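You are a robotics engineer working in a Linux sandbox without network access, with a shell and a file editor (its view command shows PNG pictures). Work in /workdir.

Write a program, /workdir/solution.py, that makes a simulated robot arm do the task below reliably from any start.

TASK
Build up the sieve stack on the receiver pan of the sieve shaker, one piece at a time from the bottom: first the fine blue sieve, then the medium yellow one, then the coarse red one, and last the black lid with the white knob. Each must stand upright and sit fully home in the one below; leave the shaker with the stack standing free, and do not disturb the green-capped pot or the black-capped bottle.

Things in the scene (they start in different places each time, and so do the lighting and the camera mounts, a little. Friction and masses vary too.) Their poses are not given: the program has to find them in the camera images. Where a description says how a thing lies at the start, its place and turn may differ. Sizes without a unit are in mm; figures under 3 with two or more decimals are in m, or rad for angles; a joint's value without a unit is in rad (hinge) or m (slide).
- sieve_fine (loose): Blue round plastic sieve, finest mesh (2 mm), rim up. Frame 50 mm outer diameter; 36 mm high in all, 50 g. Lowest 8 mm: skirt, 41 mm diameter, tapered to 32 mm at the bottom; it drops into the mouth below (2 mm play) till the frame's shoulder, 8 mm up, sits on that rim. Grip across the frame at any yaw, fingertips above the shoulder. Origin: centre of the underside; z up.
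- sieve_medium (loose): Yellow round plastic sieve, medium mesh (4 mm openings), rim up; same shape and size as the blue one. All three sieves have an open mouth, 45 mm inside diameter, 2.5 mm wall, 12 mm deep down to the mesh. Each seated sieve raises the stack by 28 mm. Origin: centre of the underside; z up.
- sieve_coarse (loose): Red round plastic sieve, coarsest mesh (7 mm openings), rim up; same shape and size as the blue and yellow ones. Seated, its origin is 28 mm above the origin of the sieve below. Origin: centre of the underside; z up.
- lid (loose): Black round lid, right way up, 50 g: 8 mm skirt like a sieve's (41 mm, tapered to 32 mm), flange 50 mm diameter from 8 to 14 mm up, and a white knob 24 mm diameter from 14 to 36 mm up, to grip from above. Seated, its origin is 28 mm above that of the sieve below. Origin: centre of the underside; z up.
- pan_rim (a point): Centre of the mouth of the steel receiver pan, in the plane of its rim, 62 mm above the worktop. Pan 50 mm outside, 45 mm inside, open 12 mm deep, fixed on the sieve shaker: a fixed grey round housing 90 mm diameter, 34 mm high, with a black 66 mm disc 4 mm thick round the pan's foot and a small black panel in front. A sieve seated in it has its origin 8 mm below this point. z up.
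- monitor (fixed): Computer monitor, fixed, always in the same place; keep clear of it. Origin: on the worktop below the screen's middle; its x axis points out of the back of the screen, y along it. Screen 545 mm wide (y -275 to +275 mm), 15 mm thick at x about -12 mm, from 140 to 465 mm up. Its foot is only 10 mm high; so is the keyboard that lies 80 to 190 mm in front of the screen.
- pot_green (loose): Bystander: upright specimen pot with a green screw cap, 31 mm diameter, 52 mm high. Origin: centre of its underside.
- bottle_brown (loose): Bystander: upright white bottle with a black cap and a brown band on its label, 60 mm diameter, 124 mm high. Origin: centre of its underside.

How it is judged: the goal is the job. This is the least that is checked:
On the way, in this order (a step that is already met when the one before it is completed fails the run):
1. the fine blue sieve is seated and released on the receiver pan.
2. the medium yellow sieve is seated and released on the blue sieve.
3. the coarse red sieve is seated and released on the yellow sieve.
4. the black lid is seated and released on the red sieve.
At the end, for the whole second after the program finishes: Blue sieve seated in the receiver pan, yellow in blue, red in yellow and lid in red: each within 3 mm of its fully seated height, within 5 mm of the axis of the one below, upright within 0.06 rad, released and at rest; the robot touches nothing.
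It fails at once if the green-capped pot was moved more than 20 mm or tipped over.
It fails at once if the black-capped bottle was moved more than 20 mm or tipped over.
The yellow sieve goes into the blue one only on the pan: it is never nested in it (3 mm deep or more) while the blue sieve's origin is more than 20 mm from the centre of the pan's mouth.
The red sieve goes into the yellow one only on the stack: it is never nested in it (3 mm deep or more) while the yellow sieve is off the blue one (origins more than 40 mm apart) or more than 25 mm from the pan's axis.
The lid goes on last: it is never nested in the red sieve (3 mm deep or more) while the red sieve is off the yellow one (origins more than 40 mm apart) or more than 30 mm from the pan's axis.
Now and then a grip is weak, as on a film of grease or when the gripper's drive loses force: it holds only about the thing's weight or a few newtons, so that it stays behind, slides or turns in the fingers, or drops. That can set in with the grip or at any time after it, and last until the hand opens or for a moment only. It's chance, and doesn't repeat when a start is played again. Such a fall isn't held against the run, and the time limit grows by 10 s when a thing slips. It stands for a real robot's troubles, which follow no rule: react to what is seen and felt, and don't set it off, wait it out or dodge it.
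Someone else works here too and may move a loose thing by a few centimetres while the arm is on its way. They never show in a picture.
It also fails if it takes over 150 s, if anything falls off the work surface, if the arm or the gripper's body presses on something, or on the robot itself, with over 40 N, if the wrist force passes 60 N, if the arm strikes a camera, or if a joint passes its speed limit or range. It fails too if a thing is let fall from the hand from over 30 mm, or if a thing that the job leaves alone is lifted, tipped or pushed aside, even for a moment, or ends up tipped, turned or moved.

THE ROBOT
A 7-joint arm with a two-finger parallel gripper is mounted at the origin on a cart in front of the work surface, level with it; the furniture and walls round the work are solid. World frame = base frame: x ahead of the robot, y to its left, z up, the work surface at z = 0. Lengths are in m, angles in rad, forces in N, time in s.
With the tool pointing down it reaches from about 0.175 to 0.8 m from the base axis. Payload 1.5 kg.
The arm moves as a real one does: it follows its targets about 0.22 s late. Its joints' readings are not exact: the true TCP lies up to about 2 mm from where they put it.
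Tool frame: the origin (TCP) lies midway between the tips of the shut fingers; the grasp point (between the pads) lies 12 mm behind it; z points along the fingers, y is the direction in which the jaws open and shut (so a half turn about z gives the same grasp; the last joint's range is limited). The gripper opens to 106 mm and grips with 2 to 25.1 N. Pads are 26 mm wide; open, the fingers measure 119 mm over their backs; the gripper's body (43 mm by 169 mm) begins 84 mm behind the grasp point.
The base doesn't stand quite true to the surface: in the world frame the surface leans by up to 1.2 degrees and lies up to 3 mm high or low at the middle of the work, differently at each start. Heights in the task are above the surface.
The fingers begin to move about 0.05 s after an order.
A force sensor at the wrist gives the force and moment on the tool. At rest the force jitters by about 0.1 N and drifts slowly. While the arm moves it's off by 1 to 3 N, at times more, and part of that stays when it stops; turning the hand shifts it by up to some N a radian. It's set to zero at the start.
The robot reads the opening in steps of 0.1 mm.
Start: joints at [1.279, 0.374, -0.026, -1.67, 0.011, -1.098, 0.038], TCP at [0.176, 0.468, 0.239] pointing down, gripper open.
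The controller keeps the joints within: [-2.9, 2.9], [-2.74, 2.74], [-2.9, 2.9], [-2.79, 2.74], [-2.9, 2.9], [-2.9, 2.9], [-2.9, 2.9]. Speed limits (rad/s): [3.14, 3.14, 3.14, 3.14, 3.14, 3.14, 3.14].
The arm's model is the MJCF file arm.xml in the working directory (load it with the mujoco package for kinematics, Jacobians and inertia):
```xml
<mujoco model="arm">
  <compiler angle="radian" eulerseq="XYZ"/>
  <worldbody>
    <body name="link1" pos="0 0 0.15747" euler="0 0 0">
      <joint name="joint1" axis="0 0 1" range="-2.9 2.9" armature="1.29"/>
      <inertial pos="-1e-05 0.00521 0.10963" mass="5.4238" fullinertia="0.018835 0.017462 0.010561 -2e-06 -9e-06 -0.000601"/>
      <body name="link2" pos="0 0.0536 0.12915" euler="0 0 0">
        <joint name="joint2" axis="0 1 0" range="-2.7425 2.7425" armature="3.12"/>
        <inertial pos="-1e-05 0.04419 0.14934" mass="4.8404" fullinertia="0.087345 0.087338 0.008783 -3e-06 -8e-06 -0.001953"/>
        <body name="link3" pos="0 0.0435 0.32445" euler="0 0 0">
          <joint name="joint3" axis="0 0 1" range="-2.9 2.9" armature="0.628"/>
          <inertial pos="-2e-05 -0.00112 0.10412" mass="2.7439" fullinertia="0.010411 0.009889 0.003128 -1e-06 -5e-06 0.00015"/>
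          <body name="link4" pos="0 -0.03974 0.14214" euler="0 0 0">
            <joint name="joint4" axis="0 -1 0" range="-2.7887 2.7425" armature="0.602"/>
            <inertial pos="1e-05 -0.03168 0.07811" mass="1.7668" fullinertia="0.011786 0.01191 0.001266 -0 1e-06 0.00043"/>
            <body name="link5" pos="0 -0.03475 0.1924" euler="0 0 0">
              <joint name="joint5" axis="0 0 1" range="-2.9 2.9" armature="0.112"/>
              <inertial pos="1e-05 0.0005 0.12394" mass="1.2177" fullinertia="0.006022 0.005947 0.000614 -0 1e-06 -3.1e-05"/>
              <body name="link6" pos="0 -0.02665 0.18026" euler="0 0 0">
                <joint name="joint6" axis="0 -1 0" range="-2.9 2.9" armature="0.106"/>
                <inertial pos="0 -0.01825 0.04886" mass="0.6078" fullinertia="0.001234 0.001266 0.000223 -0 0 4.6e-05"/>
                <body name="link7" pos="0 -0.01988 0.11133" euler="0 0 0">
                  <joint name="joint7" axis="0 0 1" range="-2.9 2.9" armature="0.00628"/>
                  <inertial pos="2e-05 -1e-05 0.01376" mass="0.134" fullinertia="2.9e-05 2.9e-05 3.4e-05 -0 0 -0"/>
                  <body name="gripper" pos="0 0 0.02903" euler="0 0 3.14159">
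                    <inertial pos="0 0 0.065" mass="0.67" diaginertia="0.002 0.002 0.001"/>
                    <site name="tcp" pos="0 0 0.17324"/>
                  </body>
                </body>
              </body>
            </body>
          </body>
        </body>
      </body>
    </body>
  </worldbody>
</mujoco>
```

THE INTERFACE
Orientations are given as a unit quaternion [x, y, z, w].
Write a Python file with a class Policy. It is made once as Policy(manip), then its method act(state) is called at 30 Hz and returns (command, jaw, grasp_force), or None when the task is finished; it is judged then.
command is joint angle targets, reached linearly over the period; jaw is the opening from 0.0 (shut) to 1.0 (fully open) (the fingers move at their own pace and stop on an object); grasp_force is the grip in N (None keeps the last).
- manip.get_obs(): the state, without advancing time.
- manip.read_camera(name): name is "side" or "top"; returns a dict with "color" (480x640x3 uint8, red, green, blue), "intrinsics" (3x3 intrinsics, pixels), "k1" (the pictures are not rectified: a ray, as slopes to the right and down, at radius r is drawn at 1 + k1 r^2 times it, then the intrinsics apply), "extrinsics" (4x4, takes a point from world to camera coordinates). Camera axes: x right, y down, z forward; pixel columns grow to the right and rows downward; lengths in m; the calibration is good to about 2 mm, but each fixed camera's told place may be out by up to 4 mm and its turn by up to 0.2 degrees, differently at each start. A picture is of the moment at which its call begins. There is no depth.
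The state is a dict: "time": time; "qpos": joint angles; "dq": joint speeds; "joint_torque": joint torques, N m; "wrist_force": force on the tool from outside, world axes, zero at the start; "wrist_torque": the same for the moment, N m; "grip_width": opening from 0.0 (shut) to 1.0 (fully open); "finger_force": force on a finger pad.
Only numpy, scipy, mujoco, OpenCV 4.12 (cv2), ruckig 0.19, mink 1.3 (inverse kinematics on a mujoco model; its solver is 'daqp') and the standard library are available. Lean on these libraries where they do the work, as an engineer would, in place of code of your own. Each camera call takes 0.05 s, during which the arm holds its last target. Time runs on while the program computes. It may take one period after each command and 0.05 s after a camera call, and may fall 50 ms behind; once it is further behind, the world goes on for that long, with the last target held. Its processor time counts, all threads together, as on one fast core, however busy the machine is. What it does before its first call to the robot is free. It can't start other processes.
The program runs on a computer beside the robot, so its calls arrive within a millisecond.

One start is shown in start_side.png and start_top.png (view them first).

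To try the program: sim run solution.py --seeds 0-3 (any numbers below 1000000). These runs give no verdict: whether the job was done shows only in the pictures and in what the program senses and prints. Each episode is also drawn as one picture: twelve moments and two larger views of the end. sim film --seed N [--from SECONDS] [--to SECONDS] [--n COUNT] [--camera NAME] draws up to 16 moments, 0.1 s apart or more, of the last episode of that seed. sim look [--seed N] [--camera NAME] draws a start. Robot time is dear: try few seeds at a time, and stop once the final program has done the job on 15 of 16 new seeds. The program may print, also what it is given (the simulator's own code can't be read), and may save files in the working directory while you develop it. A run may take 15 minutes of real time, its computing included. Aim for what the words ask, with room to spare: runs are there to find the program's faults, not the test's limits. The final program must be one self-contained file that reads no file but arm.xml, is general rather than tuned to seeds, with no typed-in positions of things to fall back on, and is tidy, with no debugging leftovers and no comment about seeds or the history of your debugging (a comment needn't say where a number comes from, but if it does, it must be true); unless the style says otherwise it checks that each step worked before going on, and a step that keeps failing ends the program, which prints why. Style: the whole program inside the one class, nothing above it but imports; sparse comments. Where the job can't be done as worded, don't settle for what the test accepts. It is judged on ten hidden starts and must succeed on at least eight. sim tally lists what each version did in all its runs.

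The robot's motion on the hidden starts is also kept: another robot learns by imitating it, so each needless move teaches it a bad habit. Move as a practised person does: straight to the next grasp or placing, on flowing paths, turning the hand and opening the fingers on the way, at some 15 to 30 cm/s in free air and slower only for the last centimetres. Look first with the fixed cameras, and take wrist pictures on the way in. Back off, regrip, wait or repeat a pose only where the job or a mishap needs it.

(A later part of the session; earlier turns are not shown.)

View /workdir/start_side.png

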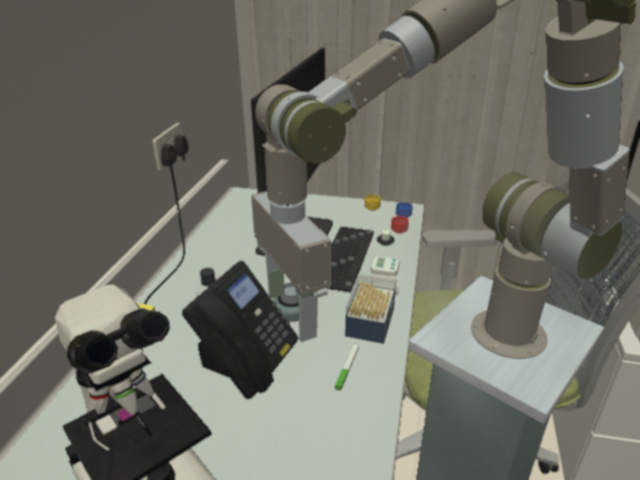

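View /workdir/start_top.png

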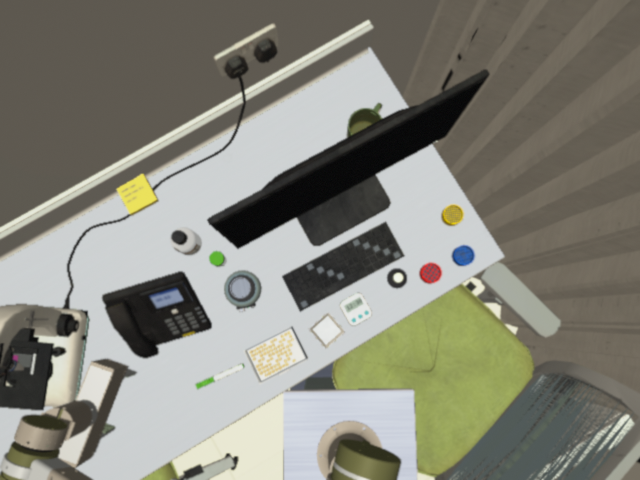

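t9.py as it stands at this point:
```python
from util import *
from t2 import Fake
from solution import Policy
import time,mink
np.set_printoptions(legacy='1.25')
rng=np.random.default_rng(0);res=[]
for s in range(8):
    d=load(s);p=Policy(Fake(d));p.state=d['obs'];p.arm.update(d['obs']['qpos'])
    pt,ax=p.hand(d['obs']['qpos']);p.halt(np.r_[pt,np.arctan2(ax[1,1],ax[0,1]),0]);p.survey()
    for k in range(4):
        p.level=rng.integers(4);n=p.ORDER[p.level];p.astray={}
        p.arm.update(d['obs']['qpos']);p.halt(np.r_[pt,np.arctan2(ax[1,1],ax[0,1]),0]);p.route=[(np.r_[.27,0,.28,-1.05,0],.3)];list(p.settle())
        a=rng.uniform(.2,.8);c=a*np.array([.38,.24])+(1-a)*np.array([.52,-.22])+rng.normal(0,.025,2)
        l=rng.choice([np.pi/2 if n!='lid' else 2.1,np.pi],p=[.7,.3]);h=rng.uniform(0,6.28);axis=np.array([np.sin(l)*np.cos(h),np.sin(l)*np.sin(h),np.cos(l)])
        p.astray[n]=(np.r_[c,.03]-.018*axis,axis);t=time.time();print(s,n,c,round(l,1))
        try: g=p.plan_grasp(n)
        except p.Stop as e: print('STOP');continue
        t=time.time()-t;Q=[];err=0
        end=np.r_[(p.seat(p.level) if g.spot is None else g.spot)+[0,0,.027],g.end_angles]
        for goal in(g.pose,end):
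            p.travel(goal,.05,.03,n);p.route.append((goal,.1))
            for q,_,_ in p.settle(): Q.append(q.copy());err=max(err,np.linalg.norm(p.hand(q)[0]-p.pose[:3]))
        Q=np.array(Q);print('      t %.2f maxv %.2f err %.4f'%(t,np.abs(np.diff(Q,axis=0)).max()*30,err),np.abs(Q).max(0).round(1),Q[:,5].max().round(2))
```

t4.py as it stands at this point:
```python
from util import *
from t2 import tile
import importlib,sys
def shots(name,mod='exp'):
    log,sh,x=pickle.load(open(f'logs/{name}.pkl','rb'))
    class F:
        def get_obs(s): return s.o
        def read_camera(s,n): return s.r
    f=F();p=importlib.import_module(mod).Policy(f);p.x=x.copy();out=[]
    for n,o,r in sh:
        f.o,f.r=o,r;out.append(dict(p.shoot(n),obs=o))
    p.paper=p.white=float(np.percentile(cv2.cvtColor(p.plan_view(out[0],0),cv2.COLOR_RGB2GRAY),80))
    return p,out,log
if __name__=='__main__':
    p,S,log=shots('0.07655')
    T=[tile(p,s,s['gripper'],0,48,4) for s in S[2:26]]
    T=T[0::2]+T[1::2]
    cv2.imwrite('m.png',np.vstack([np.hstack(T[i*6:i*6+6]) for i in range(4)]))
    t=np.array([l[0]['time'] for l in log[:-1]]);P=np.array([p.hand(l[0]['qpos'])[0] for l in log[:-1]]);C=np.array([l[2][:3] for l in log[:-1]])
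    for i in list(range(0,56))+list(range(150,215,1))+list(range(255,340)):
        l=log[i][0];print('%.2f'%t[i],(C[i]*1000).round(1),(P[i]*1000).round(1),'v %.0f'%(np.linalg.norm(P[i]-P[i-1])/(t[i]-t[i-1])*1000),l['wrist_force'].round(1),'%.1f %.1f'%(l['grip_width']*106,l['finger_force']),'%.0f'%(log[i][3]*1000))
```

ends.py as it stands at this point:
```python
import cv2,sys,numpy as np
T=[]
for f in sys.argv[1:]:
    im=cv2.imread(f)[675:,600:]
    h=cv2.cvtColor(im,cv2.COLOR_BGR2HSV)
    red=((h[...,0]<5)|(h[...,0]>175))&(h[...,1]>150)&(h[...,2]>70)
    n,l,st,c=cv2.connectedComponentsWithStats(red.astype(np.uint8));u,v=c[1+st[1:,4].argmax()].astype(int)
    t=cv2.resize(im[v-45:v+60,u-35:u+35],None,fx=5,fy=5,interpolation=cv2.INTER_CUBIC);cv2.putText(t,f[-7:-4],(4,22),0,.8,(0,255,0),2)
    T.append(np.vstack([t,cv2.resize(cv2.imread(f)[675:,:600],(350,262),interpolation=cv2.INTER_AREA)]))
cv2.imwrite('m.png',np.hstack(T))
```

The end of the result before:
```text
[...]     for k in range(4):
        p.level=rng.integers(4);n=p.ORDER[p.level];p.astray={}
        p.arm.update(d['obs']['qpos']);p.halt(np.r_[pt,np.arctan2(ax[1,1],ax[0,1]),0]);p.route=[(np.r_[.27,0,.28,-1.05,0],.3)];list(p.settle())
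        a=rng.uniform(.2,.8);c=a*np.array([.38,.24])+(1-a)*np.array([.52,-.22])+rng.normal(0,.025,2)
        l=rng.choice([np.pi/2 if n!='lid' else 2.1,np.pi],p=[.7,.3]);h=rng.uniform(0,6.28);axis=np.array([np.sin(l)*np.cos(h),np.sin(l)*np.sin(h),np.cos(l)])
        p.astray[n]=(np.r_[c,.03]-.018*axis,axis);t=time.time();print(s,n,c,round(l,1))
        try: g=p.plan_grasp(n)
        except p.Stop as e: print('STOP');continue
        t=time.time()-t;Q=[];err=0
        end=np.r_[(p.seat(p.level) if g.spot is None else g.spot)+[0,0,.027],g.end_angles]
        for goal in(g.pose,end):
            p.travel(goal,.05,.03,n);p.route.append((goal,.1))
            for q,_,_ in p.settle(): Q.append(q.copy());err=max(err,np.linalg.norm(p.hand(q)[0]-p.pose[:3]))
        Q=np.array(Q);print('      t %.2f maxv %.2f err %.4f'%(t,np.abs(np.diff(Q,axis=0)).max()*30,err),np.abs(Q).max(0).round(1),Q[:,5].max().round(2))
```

```bash
cd /workdir && python t9.py | grep -v "^[0-9]" | sort | awk '{print}' | tail -34; python mk.py solution.py 0; sim run dev.py --seeds 203 | tee o.txt; sim film --seed 203 --from 13 --to 19 --n 12 --camera top
```

```text
      t 0.03 maxv 1.17 err 0.0000 [0.6 1.3 0.  2.2 0.5 1.8 0.7] -0.24
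      t 0.03 maxv 1.48 err 0.0000 [0.1 0.9 0.  2.2 0.7 1.3 0.9] -0.3
      t 0.03 maxv 1.48 err 0.0000 [0.2 0.9 0.  2.2 1.5 1.1 0.8] -0.36
      t 0.03 maxv 1.49 err 0.0000 [0.1 0.8 0.  2.2 1.4 1.1 2.5] -0.52
      t 0.03 maxv 1.54 err 0.0000 [0.5 0.8 0.  2.2 0.1 1.1 1.3] -0.64
      t 0.03 maxv 1.61 err 0.0000 [0.3 0.8 0.  2.2 1.4 1.1 2.1] -0.64
      t 0.03 maxv 1.63 err 0.0000 [0.1 0.8 0.  2.3 1.1 1.1 2.3] -0.55
      t 0.03 maxv 1.64 err 0.0000 [0.6 1.2 0.  2.2 0.5 1.8 2.6] -0.61
      t 0.03 maxv 1.73 err 0.0000 [0.5 0.7 0.  2.2 0.2 1.1 1.5] -0.53
      t 0.03 maxv 1.76 err 0.0000 [0.6 1.2 0.  2.2 0.6 1.7 2.2] -0.51
      t 0.03 maxv 1.80 err 0.0000 [0.6 1.2 0.  2.2 0.4 1.8 1.6] -0.32
      t 0.03 maxv 2.03 err 0.0000 [0.4 0.8 0.  2.2 0.3 1.1 1.1] -0.3
      t 0.03 maxv 2.28 err 0.0043 [0.6 1.  0.  2.4 1.2 1.4 2.7] -0.45
      t 0.04 maxv 0.81 err 0.0000 [0.4 0.8 0.  2.2 0.  1.1 1.5] -0.47
      t 0.04 maxv 0.89 err 0.0000 [0.4 0.7 0.  2.2 0.  1.1 1.4] -0.51
      t 0.04 maxv 1.10 err 0.0000 [0.4 0.8 0.  2.2 0.  1.1 1.2] -0.45
      t 0.04 maxv 1.54 err 0.0000 [0.5 1.4 0.  2.2 0.3 2.  1. ] -0.28
      t 0.04 maxv 1.75 err 0.0000 [0.5 0.8 0.  2.2 0.9 1.1 2.3] -0.68
      t 0.05 maxv 1.69 err 0.0000 [0.3 0.8 0.  2.2 1.3 1.1 2.4] -0.66
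      t 0.05 maxv 1.81 err 0.0000 [0.5 0.8 0.  2.2 1.  1.1 2.4] -0.68
      t 0.05 maxv 2.08 err 0.0000 [0.6 1.3 0.  2.2 0.8 1.8 2.5] -0.56
      t 0.06 maxv 1.47 err 0.0000 [0.3 0.9 0.  2.2 1.5 1.1 1.6] -0.38
      t 0.06 maxv 1.60 err 0.0000 [0.6 1.  0.  2.2 1.2 1.4 2.4] -0.56
      t 0.06 maxv 1.71 err 0.0000 [0.6 0.8 0.  2.2 1.  1.1 2.5] -0.67
      t 0.06 maxv 1.83 err 0.0000 [0.4 0.8 0.  2.2 1.4 1.1 2.3] -0.64
      t 0.06 maxv 1.89 err 0.0000 [0.2 0.9 0.  2.2 1.5 1.1 2.1] -0.5
      t 0.07 maxv 1.07 err 0.0000 [0.3 1.  0.  2.2 0.6 1.5 1.8] -0.56
      t 0.07 maxv 1.23 err 0.0000 [0.3 0.9 0.  2.2 1.  1.3 2.1] -0.57
      t 0.07 maxv 1.68 err 0.0000 [0.3 0.9 0.  2.2 1.5 1.1 2. ] -0.56
      t 0.07 maxv 1.70 err 0.0000 [0.2 0.8 0.  2.3 1.4 1.1 2.4] -0.59
      t 0.07 maxv 1.83 err 0.0000 [0.6 0.8 0.  2.3 1.3 1.1 2.4] -0.58
STOP
seed 203: ran (29.78 s, 0.2 s of it while the program computed)
  peaks (forces smoothed over 0.04 s; joint_speed as a share of its limit): {'wrist_N': 5.85, 'joint_speed': 0.49}; upsets: ['sieve_fine was moved 23 mm at 2.6 s']
  printed:
      2.7 s: blue has moved 23 mm
       4.53 pad 9.9 w 50.3 [ 0.3995 -0.1527  0.0299]
      4.6 s: blue: weak grip, taking hold again
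       4.70 pad 0.0 w 51.3 [ 0.3995 -0.153   0.0296]
       5.13 pad 25.0 w 50.0 [ 0.3994 -0.153   0.0298]
       5.33 pad 13.8 w 50.2 [ 0.3993 -0.153   0.0298]
       5.37 pad 10.9 w 50.3 [ 0.3993 -0.153   0.0297]
       tint blue 0.4819277108433735
       8.15 pad 25.0 w 48.7 [ 0.6141 -0.2232  0.0829]
       8.25 touch [ 0.0002  0.     -0.0029] [-1.4674  0.6587  4.6797]
      8.8 s: blue is seated
       10.87 pad 15.0 w 50.2 [ 0.527  -0.3063  0.0334]
       13.32 touch [ 0.0002 -0.0001  0.0002] [-0.571   0.7473  3.501 ]
     13.8 s: yellow is seated
       21.83 touch [ 0.0006 -0.0003  0.0007] [-1.2262  0.7798  6.4049]
     22.3 s: red is seated
       27.33 touch [ 0.0003 -0.0002  0.    ] [-1.3539  1.1227  5.1853]
     28.4 s: lid is seated
    log 0.05815
seed 203 drawn, picture: /workdir/pics/film_69_203.png
1 run
picture: /workdir/pics/part_5_203.png
```

View /workdir/pics/part_5_203.png

```bash
cd /workdir && cat > t20.py <<'E'
from t4 import *
p,S,log=shots('0.05815','solution')
t=np.array([l[0]['time'] for l in log[:-1]]);P=np.array([p.hand(l[0]['qpos'])[0] for l in log[:-1]])
for i in range(np.searchsorted(t,13.6),np.searchsorted(t,22),4): print('%.2f'%t[i],(P[i]*1000).round(),log[i][2][3:].round(2),'v %.0f'%(np.linalg.norm(P[i]-P[i-2])/(t[i]-t[i-2])*1000),log[i][0]['wrist_force'].round(1))
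E
python t20.py
```

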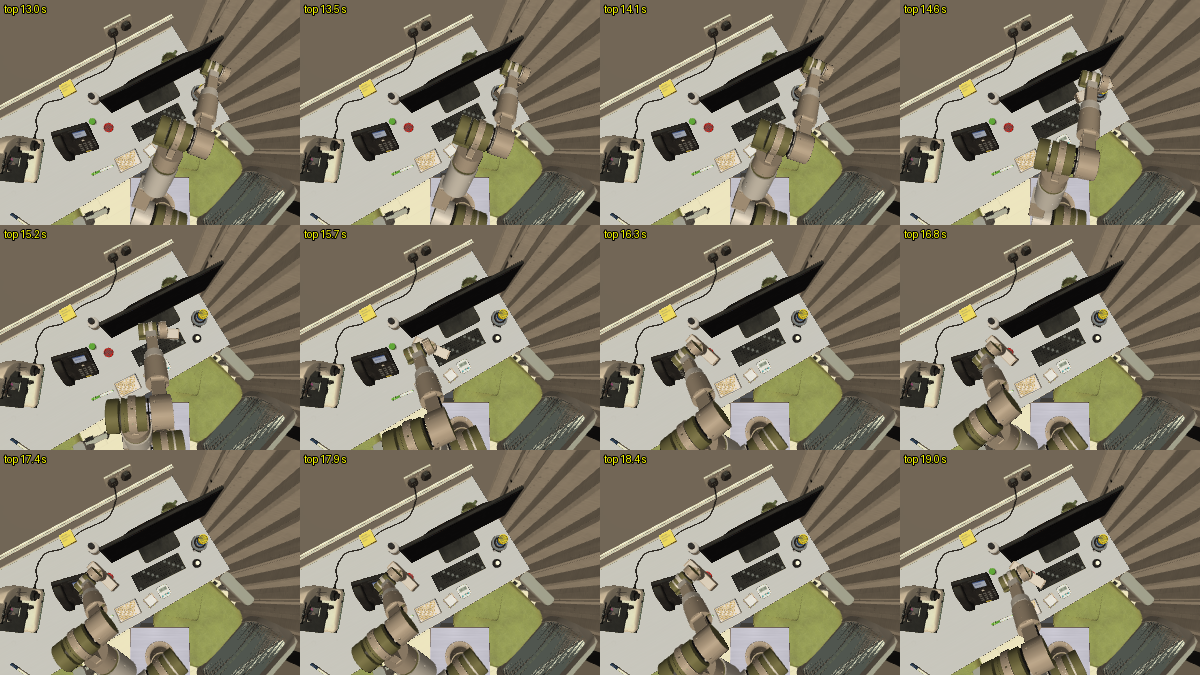

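```text
13.62 [ 614. -222.  114.] [-0.87  0.07] v 14 [-0.2  0.9 -0.5]
13.75 [ 612. -222.  117.] [-0.87  0.07] v 44 [-0.2  0.2 -0.3]
13.93 [ 614. -222.  136.] [-0.88  0.07] v 116 [-0.2  0.1  0.2]
14.07 [ 613. -222.  149.] [-0.93  0.07] v 88 [ 0.4 -0.5 -1.1]
14.20 [ 611. -216.  161.] [-1.02  0.07] v 114 [-1.1  1.  -1.1]
14.33 [ 600. -195.  165.] [-1.12  0.07] v 202 [-2.3  0.9  0.3]
14.47 [ 586. -166.  164.] [-1.23  0.07] v 255 [ 0.2 -0.2  2.3]
14.60 [ 569. -134.  161.] [-1.33  0.07] v 273 [ 0.9 -0.   0.7]
14.73 [ 552. -102.  158.] [-1.43  0.07] v 278 [-1.3  2.6  0.4]
14.87 [535. -69. 154.] [-1.53  0.07] v 279 [-0.2  1.1  0.6]
15.00 [517. -36. 150.] [-1.63  0.07] v 280 [-1.   0.1  0.6]
15.13 [500.  -3. 146.] [-1.73  0.07] v 281 [-0.9  1.8 -1.6]
15.27 [482.  29. 143.] [-1.83  0.07] v 280 [-0.2  0.2 -0. ]
15.40 [465.  62. 139.] [-1.94  0.07] v 281 [0.7 0.9 1.6]
15.53 [447.  95. 135.] [-2.04  0.07] v 281 [-0.   1.2 -0.8]
15.67 [430. 128. 131.] [-2.13  0.07] v 280 [ 1.5  3.1 -1.4]
15.85 [411. 174. 126.] [-2.22  0.07] v 269 [-0.   1.5  2.3]
15.98 [406. 200. 123.] [-2.29  0.07] v 184 [-1.4  0.9 -0.9]
16.12 [410. 232. 120.] [-2.33  0.07] v 242 [2.  2.2 0.8]
16.25 [416. 260. 112.] [-2.34  0.07] v 213 [0.1 1.9 0.9]
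16.38 [418. 275.  97.] [-2.34  0.07] v 151 [-0.4  1.1  0.1]
16.52 [419. 279.  80.] [-2.34  0.07] v 136 [0.1 1.6 0.1]
16.70 [419. 281.  60.] [-2.34  0.07] v 94 [ 0.6  2.2 -0.8]
16.83 [419. 281.  51.] [-2.34  0.07] v 64 [0.9 1.5 0.1]
16.97 [419. 281.  43.] [-2.34  0.07] v 60 [ 1.2  1.5 -0.1]
17.10 [418. 281.  36.] [-2.34  0.07] v 54 [ 0.9  1.8 -0.1]
17.23 [418. 281.  31.] [-2.34  0.07] v 34 [0.3 1.7 0. ]
17.37 [418. 281.  28.] [-2.34  0.07] v 12 [ 0.7  1.5 -0.4]
17.50 [418. 281.  28.] [-2.34  0.07] v 3 [ 0.4  1.9 -0.2]
17.68 [418. 281.  28.] [-2.34  0.07] v 0 [-0.3  1.9  2.8]
17.82 [418. 281.  28.] [-2.34  0.07] v 0 [-0.4  1.9  2.6]
17.95 [416. 280.  31.] [-2.34  0.07] v 54 [ 0.9  2.4 -1.2]
18.08 [417. 280.  47.] [-2.34  0.07] v 139 [1.4 2.5 0.5]
18.22 [418. 280.  69.] [-2.33  0.07] v 165 [ 1.   1.2 -1.9]
18.35 [417. 280.  91.] [-2.31  0.07] v 169 [-1.5  2.9 -1.1]
18.48 [416. 273. 111.] [-2.26  0.07] v 156 [ 1.1  1.8 -1.2]
18.62 [409. 250. 122.] [-2.21  0.07] v 224 [ 0.4  2.5 -1.8]
18.75 [403. 218. 128.] [-2.15  0.07] v 252 [ 0.4  2.4 -0.4]
18.88 [405. 184. 132.] [-2.08  0.07] v 258 [ 1.   1.4 -0.5]
19.02 [416. 151. 136.] [-2.02  0.07] v 267 [ 2.8  1.8 -1.8]
19.15 [430. 118. 140.] [-1.95  0.07] v 273 [ 0.2  2.7 -2.3]
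19.28 [448.  86. 145.] [-1.89  0.07] v 279 [-0.2  2.8 -1.3]
19.42 [465.  53. 149.] [-1.82  0.07] v 279 [-1.2  0.9  0.3]
19.55 [483.  21. 153.] [-1.76  0.07] v 279 [-1.1  1.8 -3.2]
19.68 [500. -12. 157.] [-1.69  0.07] v 279 [-0.2  1.7 -0.8]
19.82 [518. -44. 161.] [-1.63  0.07] v 279 [-0.   2.1 -1.5]
19.95 [535. -77. 166.] [-1.56  0.07] v 279 [-0.7  2.2 -1.2]
20.08 [ 553. -109.  170.] [-1.5   0.07] v 279 [-1.6  1.1 -1.4]
20.22 [ 571. -142.  174.] [-1.44  0.07] v 279 [-1.6  0.2  0.3]
20.35 [ 588. -174.  177.] [-1.4   0.07] v 273 [ 0.4  2.4 -0.7]
20.48 [ 602. -201.  178.] [-1.39  0.07] v 205 [0.4 0.8 0.5]
20.67 [ 610. -217.  172.] [-1.39  0.07] v 82 [-1.3  1.4 -0.6]
20.80 [ 612. -220.  167.] [-1.39  0.07] v 46 [-0.2  1.4 -0.2]
20.93 [ 614. -221.  161.] [-1.39  0.07] v 43 [-0.   1.4 -0.6]
21.07 [ 613. -222.  156.] [-1.39  0.07] v 42 [-0.1  0.6 -0.6]
21.20 [ 613. -222.  152.] [-1.39  0.07] v 30 [-0.6  1.1 -1.1]
21.33 [ 613. -222.  148.] [-1.39  0.07] v 21 [-0.7  1.1 -0.4]
21.47 [ 613. -223.  146.] [-1.39  0.07] v 15 [-0.7  1.8 -0.9]
21.60 [ 613. -223.  145.] [-1.39  0.07] v 13 [-0.8  0.8 -0.7]
21.73 [ 613. -223.  144.] [-1.39  0.07] v 4 [-1.5  1.5  3.1]
21.87 [ 613. -223.  144.] [-1.39  0.07] v 0 [-1.9  2.2  5.9]
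```

```bash
cd /workdir && md5sum solution.py && sim run solution.py --seeds 300-303 | tee o.txt; python ends.py $(grep -o '/workdir/pics/[^ ]*png' o.txt)
```

View /workdir/m.png

```text
84ab8e3a0164d624a2be50d4cd95ddf5  solution.py
seed 300: ran (39.08 s, 0.22 s of it while the program computed)
  peaks (forces smoothed over 0.04 s; joint_speed as a share of its limit): {'wrist_N': 7.1, 'joint_speed': 0.4}; upsets: ['sieve_fine was moved 15 mm at 2.9 s']
  printed:
      3.2 s: blue has moved 14 mm
      5.6 s: blue: weak grip, taking hold again
      6.7 s: blue: slipped from the hand
     14.2 s: blue is seated
     22.4 s: yellow is seated
     29.6 s: red is seated
     37.7 s: lid is seated
seed 301: ran (35.24 s, 0.23 s of it while the program computed)
  peaks (forces smoothed over 0.04 s; joint_speed as a share of its limit): {'wrist_N': 7.75, 'joint_speed': 0.28}; upsets: ['sieve_fine was moved 23 mm at 2.9 s']
  printed:
      3.3 s: blue has moved 23 mm
      9.5 s: blue is seated
     16.7 s: yellow is seated
     20.2 s: red: weak grip, taking hold again
     25.0 s: red is seated
     33.9 s: lid is seated
seed 302: ran (34.6 s, 0.22 s of it while the program computed)
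  peaks (forces smoothed over 0.04 s; joint_speed as a share of its limit): {'wrist_N': 9.42, 'joint_speed': 0.3}; upsets: ['sieve_fine was moved 35 mm at 2.8 s']
  printed:
      3.2 s: blue has moved 35 mm
      9.3 s: blue is seated
     17.0 s: yellow is seated
     25.4 s: red is seated
     33.2 s: lid is seated
seed 303: ran (35.55 s, 0.22 s of it while the program computed)
  peaks (forces smoothed over 0.04 s; joint_speed as a share of its limit): {'wrist_N': 9.68, 'joint_speed': 0.27}
  printed:
      8.5 s: blue is seated
     16.6 s: yellow is seated
     24.9 s: red is seated
     28.6 s: lid: weak grip, taking hold again
     34.2 s: lid is seated
seed 300 drawn, picture: /workdir/pics/film_73_300.png
seed 301 drawn, picture: /workdir/pics/film_73_301.png
seed 302 drawn, picture: /workdir/pics/film_73_302.png
seed 303 drawn, picture: /workdir/pics/film_73_303.png
4 run
```

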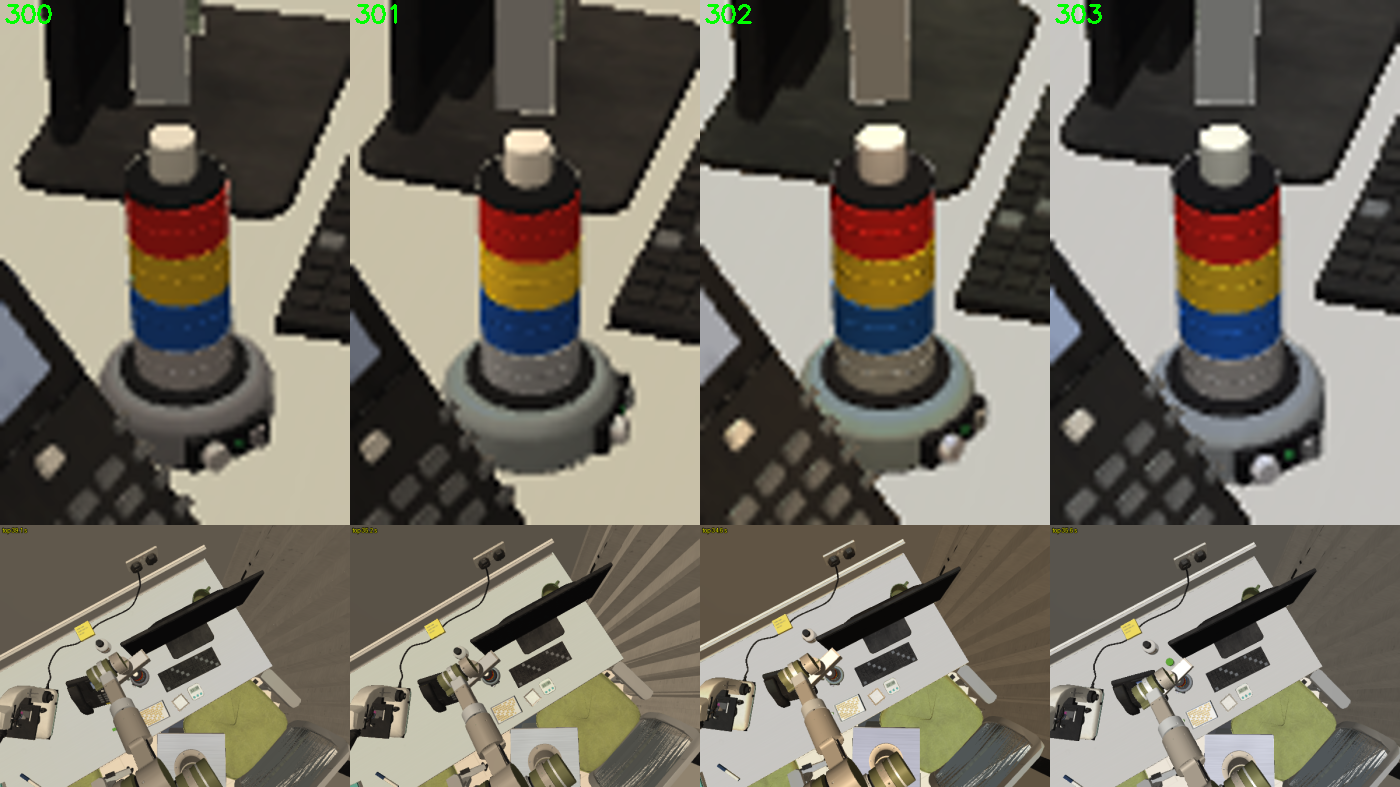

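```bash
cd /workdir && sim run solution.py --seeds 304-307 | tee o.txt; python ends.py $(grep -o '/workdir/pics/[^ ]*png' o.txt)
```

View /workdir/m.png

```text
seed 304: ran (30.88 s, 0.22 s of it while the program computed)
  peaks (forces smoothed over 0.04 s; joint_speed as a share of its limit): {'wrist_N': 3.98, 'joint_speed': 0.37}
  printed:
      8.0 s: blue is seated
     17.5 s: yellow is seated
     23.0 s: red is seated
     29.5 s: lid is seated
seed 305: ran (33.63 s, 0.22 s of it while the program computed)
  peaks (forces smoothed over 0.04 s; joint_speed as a share of its limit): {'wrist_N': 8.0, 'joint_speed': 0.39}; upsets: ['sieve_fine was moved 32 mm at 2.5 s']
  printed:
      3.0 s: blue has moved 32 mm
      8.8 s: blue is seated
     16.9 s: yellow is seated
     24.1 s: red is seated
     32.3 s: lid is seated
seed 306: ran (38.44 s, 0.76 s of it while the program computed)
  peaks (forces smoothed over 0.04 s; joint_speed as a share of its limit): {'wrist_N': 7.38, 'joint_speed': 0.4}; upsets: ['sieve_fine was moved 31 mm at 2.3 s']
  printed:
      2.8 s: blue has moved 32 mm
      3.5 s: blue: not seen where it was
      6.3 s: blue lies at [ 0.382 -0.214 -0.003], 0 degrees from upright
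     13.8 s: blue is seated
     21.9 s: yellow is seated
     29.4 s: red is seated
     37.1 s: lid is seated
seed 307: ran (29.17 s, 0.2 s of it while the program computed)
  peaks (forces smoothed over 0.04 s; joint_speed as a share of its limit): {'wrist_N': 7.14, 'joint_speed': 0.27}
  printed:
      7.7 s: blue is seated
     15.9 s: yellow is seated
     21.6 s: red is seated
     27.8 s: lid is seated
seed 304 drawn, picture: /workdir/pics/film_77_304.png
seed 305 drawn, picture: /workdir/pics/film_77_305.png
seed 306 drawn, picture: /workdir/pics/film_77_306.png
seed 307 drawn, picture: /workdir/pics/film_77_307.png
4 run
```

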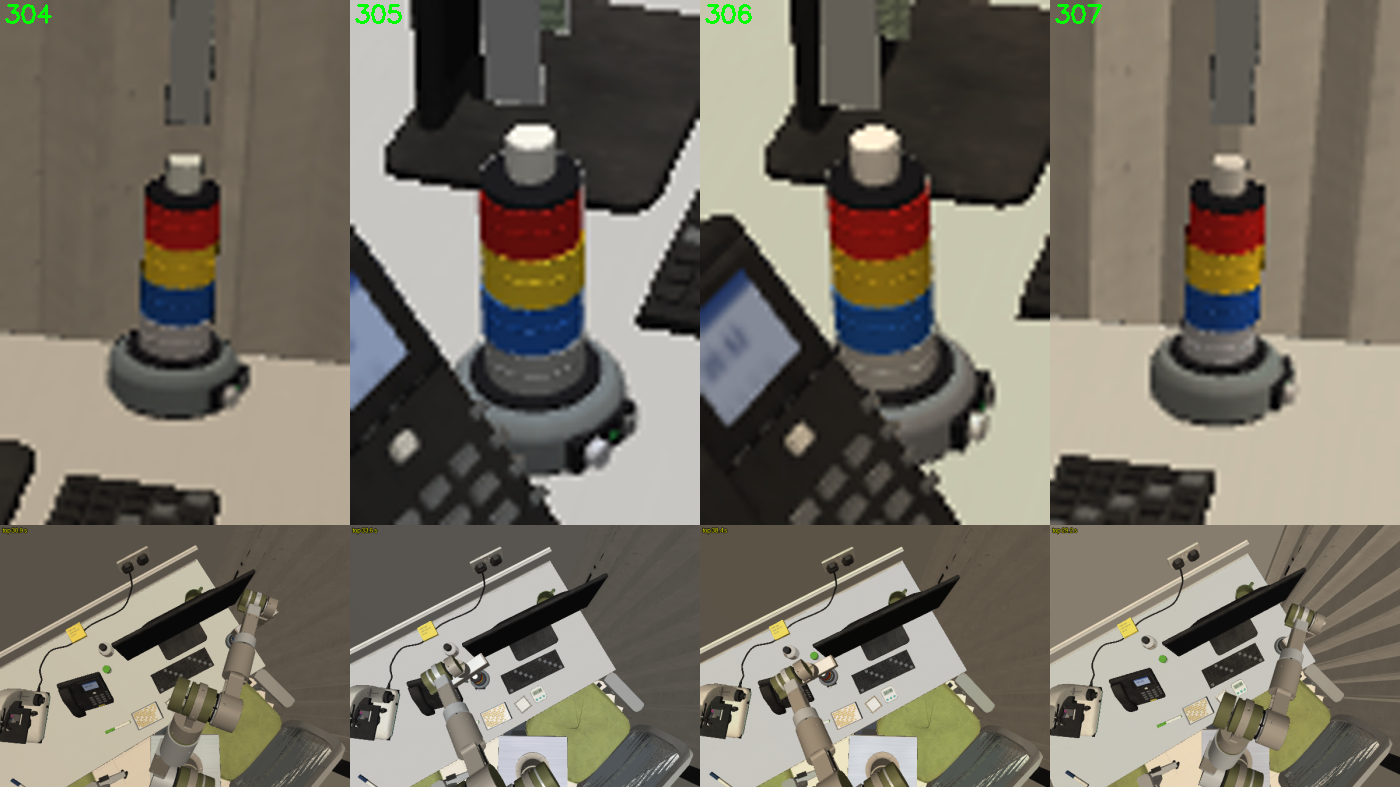

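```bash
cd /workdir && sim run solution.py --seeds 308-311 | tee o.txt; python ends.py $(grep -o '/workdir/pics/[^ ]*png' o.txt)
```

View /workdir/m.png

```text
seed 308: ran (33.85 s, 0.2 s of it while the program computed)
  peaks (forces smoothed over 0.04 s; joint_speed as a share of its limit): {'wrist_N': 9.1, 'joint_speed': 0.24}; upsets: ['sieve_fine was moved 21 mm at 2.9 s']
  printed:
      3.3 s: blue has moved 21 mm
      9.5 s: blue is seated
     17.7 s: yellow is seated
     25.1 s: red is seated
     32.5 s: lid is seated
seed 309: ran (30.62 s, 0.18 s of it while the program computed)
  peaks (forces smoothed over 0.04 s; joint_speed as a share of its limit): {'wrist_N': 6.29, 'joint_speed': 0.28}
  printed:
      4.8 s: blue: weak grip, taking hold again
      8.4 s: blue is seated
     13.8 s: yellow is seated
     22.0 s: red is seated
     24.6 s: lid: weak grip, taking hold again
     29.3 s: lid is seated
seed 310: ran (29.77 s, 0.21 s of it while the program computed)
  peaks (forces smoothed over 0.04 s; joint_speed as a share of its limit): {'wrist_N': 6.38, 'joint_speed': 0.29}
  printed:
      7.9 s: blue is seated
     13.6 s: yellow is seated
     22.0 s: red is seated
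     28.4 s: lid is seated
seed 311: ran (29.66 s, 0.19 s of it while the program computed)
  peaks (forces smoothed over 0.04 s; joint_speed as a share of its limit): {'wrist_N': 6.5, 'joint_speed': 0.28}
  printed:
      7.9 s: blue is seated
     16.6 s: yellow is seated
     21.8 s: red is seated
     28.3 s: lid is seated
seed 308 drawn, picture: /workdir/pics/film_81_308.png
seed 309 drawn, picture: /workdir/pics/film_81_309.png
seed 310 drawn, picture: /workdir/pics/film_81_310.png
seed 311 drawn, picture: /workdir/pics/film_81_311.png
4 run
```

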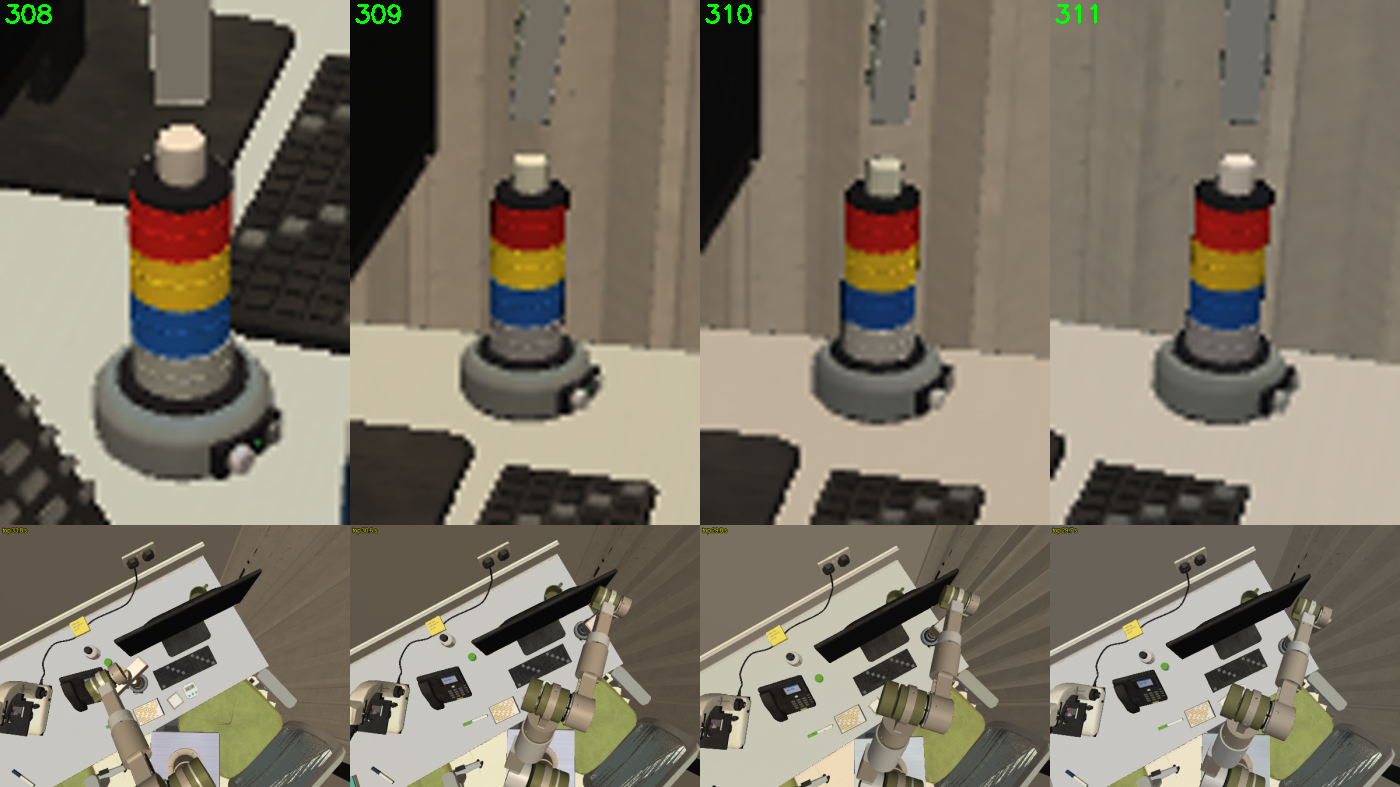

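```bash
cd /workdir && sim run solution.py --seeds 312-315 | tee o.txt; python ends.py $(grep -o '/workdir/pics/[^ ]*png' o.txt); sim tally; md5sum solution.py; grep -n '#\|print(' solution.py; wc -l solution.py
```

View /workdir/m.png

```text
seed 312: ran (27.76 s, 0.21 s of it while the program computed)
  peaks (forces smoothed over 0.04 s; joint_speed as a share of its limit): {'wrist_N': 6.1, 'joint_speed': 0.3}; upsets: ['sieve_fine was moved 31 mm at 1.6 s']
  printed:
      2.3 s: blue has moved 31 mm
      9.1 s: blue is seated
     14.3 s: yellow is seated
     19.7 s: red is seated
     26.4 s: lid is seated
seed 313: ran (25.52 s, 0.22 s of it while the program computed)
  peaks (forces smoothed over 0.04 s; joint_speed as a share of its limit): {'wrist_N': 6.83, 'joint_speed': 0.27}; upsets: ['sieve_fine was moved 16 mm at 1.2 s']
  printed:
      1.4 s: blue has moved 16 mm
      7.7 s: blue is seated
     12.7 s: yellow is seated
     18.0 s: red is seated
     24.2 s: lid is seated
seed 314: ran (34.96 s, 0.23 s of it while the program computed)
  peaks (forces smoothed over 0.04 s; joint_speed as a share of its limit): {'wrist_N': 9.95, 'joint_speed': 0.26}; upsets: ['sieve_fine was moved 18 mm at 2.3 s']
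  printed:
      2.6 s: blue has moved 19 mm
      8.3 s: blue is seated
     16.0 s: yellow is seated
     24.7 s: red is seated
     33.6 s: lid is seated
seed 315: ran (27.95 s, 0.22 s of it while the program computed)
  peaks (forces smoothed over 0.04 s; joint_speed as a share of its limit): {'wrist_N': 6.15, 'joint_speed': 0.41}
  printed:
      8.8 s: blue is seated
     14.8 s: yellow is seated
     20.1 s: red is seated
     26.6 s: lid is seated
seed 312 drawn, picture: /workdir/pics/film_85_312.png
seed 313 drawn, picture: /workdir/pics/film_85_313.png
seed 314 drawn, picture: /workdir/pics/film_85_314.png
seed 315 drawn, picture: /workdir/pics/film_85_315.png
4 run
versions 1-7: 39 runs
version 8, dev.py: 4 runs, on seeds 6,8-10; peak wrist force 22 N, highest fall 781 mm, largest shift of a thing to be left alone 0 mm
version 9, dev.py: 1 runs, on seeds 8; peak wrist force 7 N, highest fall 118 mm, largest shift of a thing to be left alone 0 mm
version 10, dev.py: 4 runs, on seeds 13-16; peak wrist force 63 N, highest fall 69 mm, largest shift of a thing to be left alone 0 mm
version 11, dev.py: 3 runs, on seeds 13-14,17; peak wrist force 9 N, highest fall 46 mm, largest shift of a thing to be left alone 0 mm
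version 12, dev.py: 2 runs, on seeds 13-14; peak wrist force 23 N, highest fall 79 mm, largest shift of a thing to be left alone 0 mm
version 13, dev.py: 1 runs, on seeds 14; peak wrist force 10 N, highest fall 78 mm, largest shift of a thing to be left alone 0 mm
version 14, solution.py: 8 runs, on seeds 100-107; peak wrist force 10 N, highest fall 0 mm, largest shift of a thing to be left alone 0 mm
version 15, dev.py: 1 runs, on seeds 105; peak wrist force 7 N, highest fall 0 mm, largest shift of a thing to be left alone 0 mm
version 16, solution.py: 4 runs, on seeds 200-203; peak wrist force 16 N, highest fall 0 mm, largest shift of a thing to be left alone 0 mm
version 17, dev.py: 1 runs, on seeds 203; peak wrist force 6 N, highest fall 0 mm, largest shift of a thing to be left alone 0 mm
version 18, dev.py: 1 runs, on seeds 203; peak wrist force 6 N, highest fall 0 mm, largest shift of a thing to be left alone 0 mm
version 19, solution.py as it stands: 16 runs, on seeds 300-315; peak wrist force 10 N, highest fall 0 mm, largest shift of a thing to be left alone 0 mm
84ab8e3a0164d624a2be50d4cd95ddf5  solution.py
15:    # Round things as lists of convex parts, each a list of (radius, height) circles.
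22:    # Per part, the RGB weights of a channel in which it is brighter than its surroundings.
27:    # Bulk of the arm as (body, end, end, radius) cylinders.
31:    # Estimator state: two camera pose errors, the worktop plane, then each thing's x and y.
45:    # An outline's offset in pixels, the offset's information matrix, the share of the visible
46:    # outline that lies on edges, and a finer measure of the same.
68:        self.level = 0  # pieces on the stack
70:        self.astray = {}  # origin and axis of pieces that do not stand on the worktop
71:        self.obscured = set()  # pieces that only the top camera sees
72:        self.bumps = []  # jaw headings at which the hand met something
82:            print(f"Stopped: {reason}")
86:        print(f"{self.state['time']:5.1f} s: {text}")
88:    # ---------------------------------------------------------------- the job
324:        # Fold the arm back, out of both cameras' way.
380:    # ---------------------------------------------------------------- planning
422:        # Cross-sections: distance behind the grasp point, half width, and extent along the jaw axis.
466:        # A strongly tilted wrist must also stay over the work.
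510:            # What lean is left decides whether it drops upright, onto its side or back on its head.
555:    # ---------------------------------------------------------------- motion
556:    # A pose is the grasp point, the heading of the jaw axis and the hand's tilt about that axis.
643:    # ---------------------------------------------------------------- geometry
698:    # ---------------------------------------------------------------- estimation
819:        # Against a dark background only the lid's knob shows.
861:            # In outline, upright and upside down look much alike; upright is the likelier.
892:    # ---------------------------------------------------------------- vision
988:        image = (image / self.white) ** 2.2 * 200  # blurred edges keep their place only in linear light
1095:        # The higher a part is, the nearer to the camera's axis it stands than it appears to.
1136 solution.py
```

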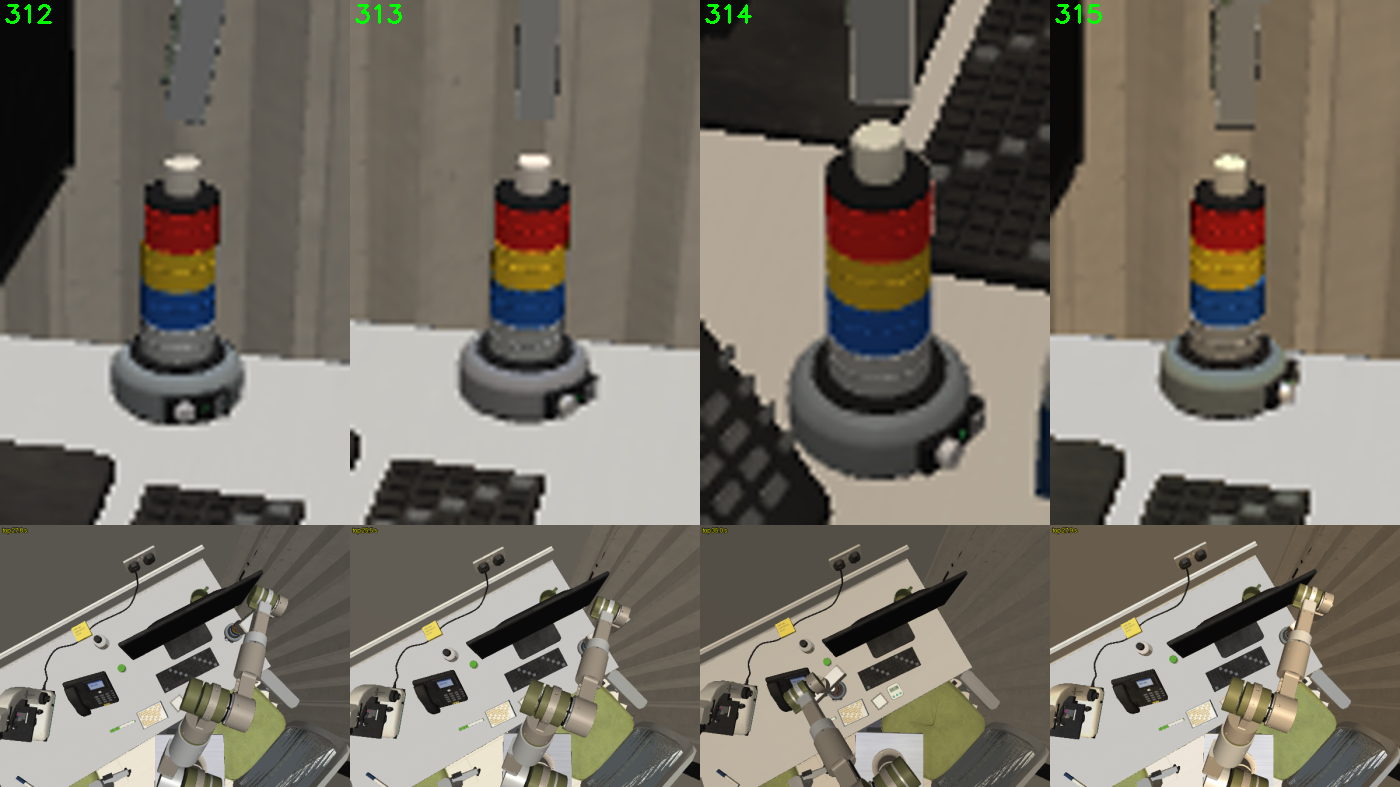

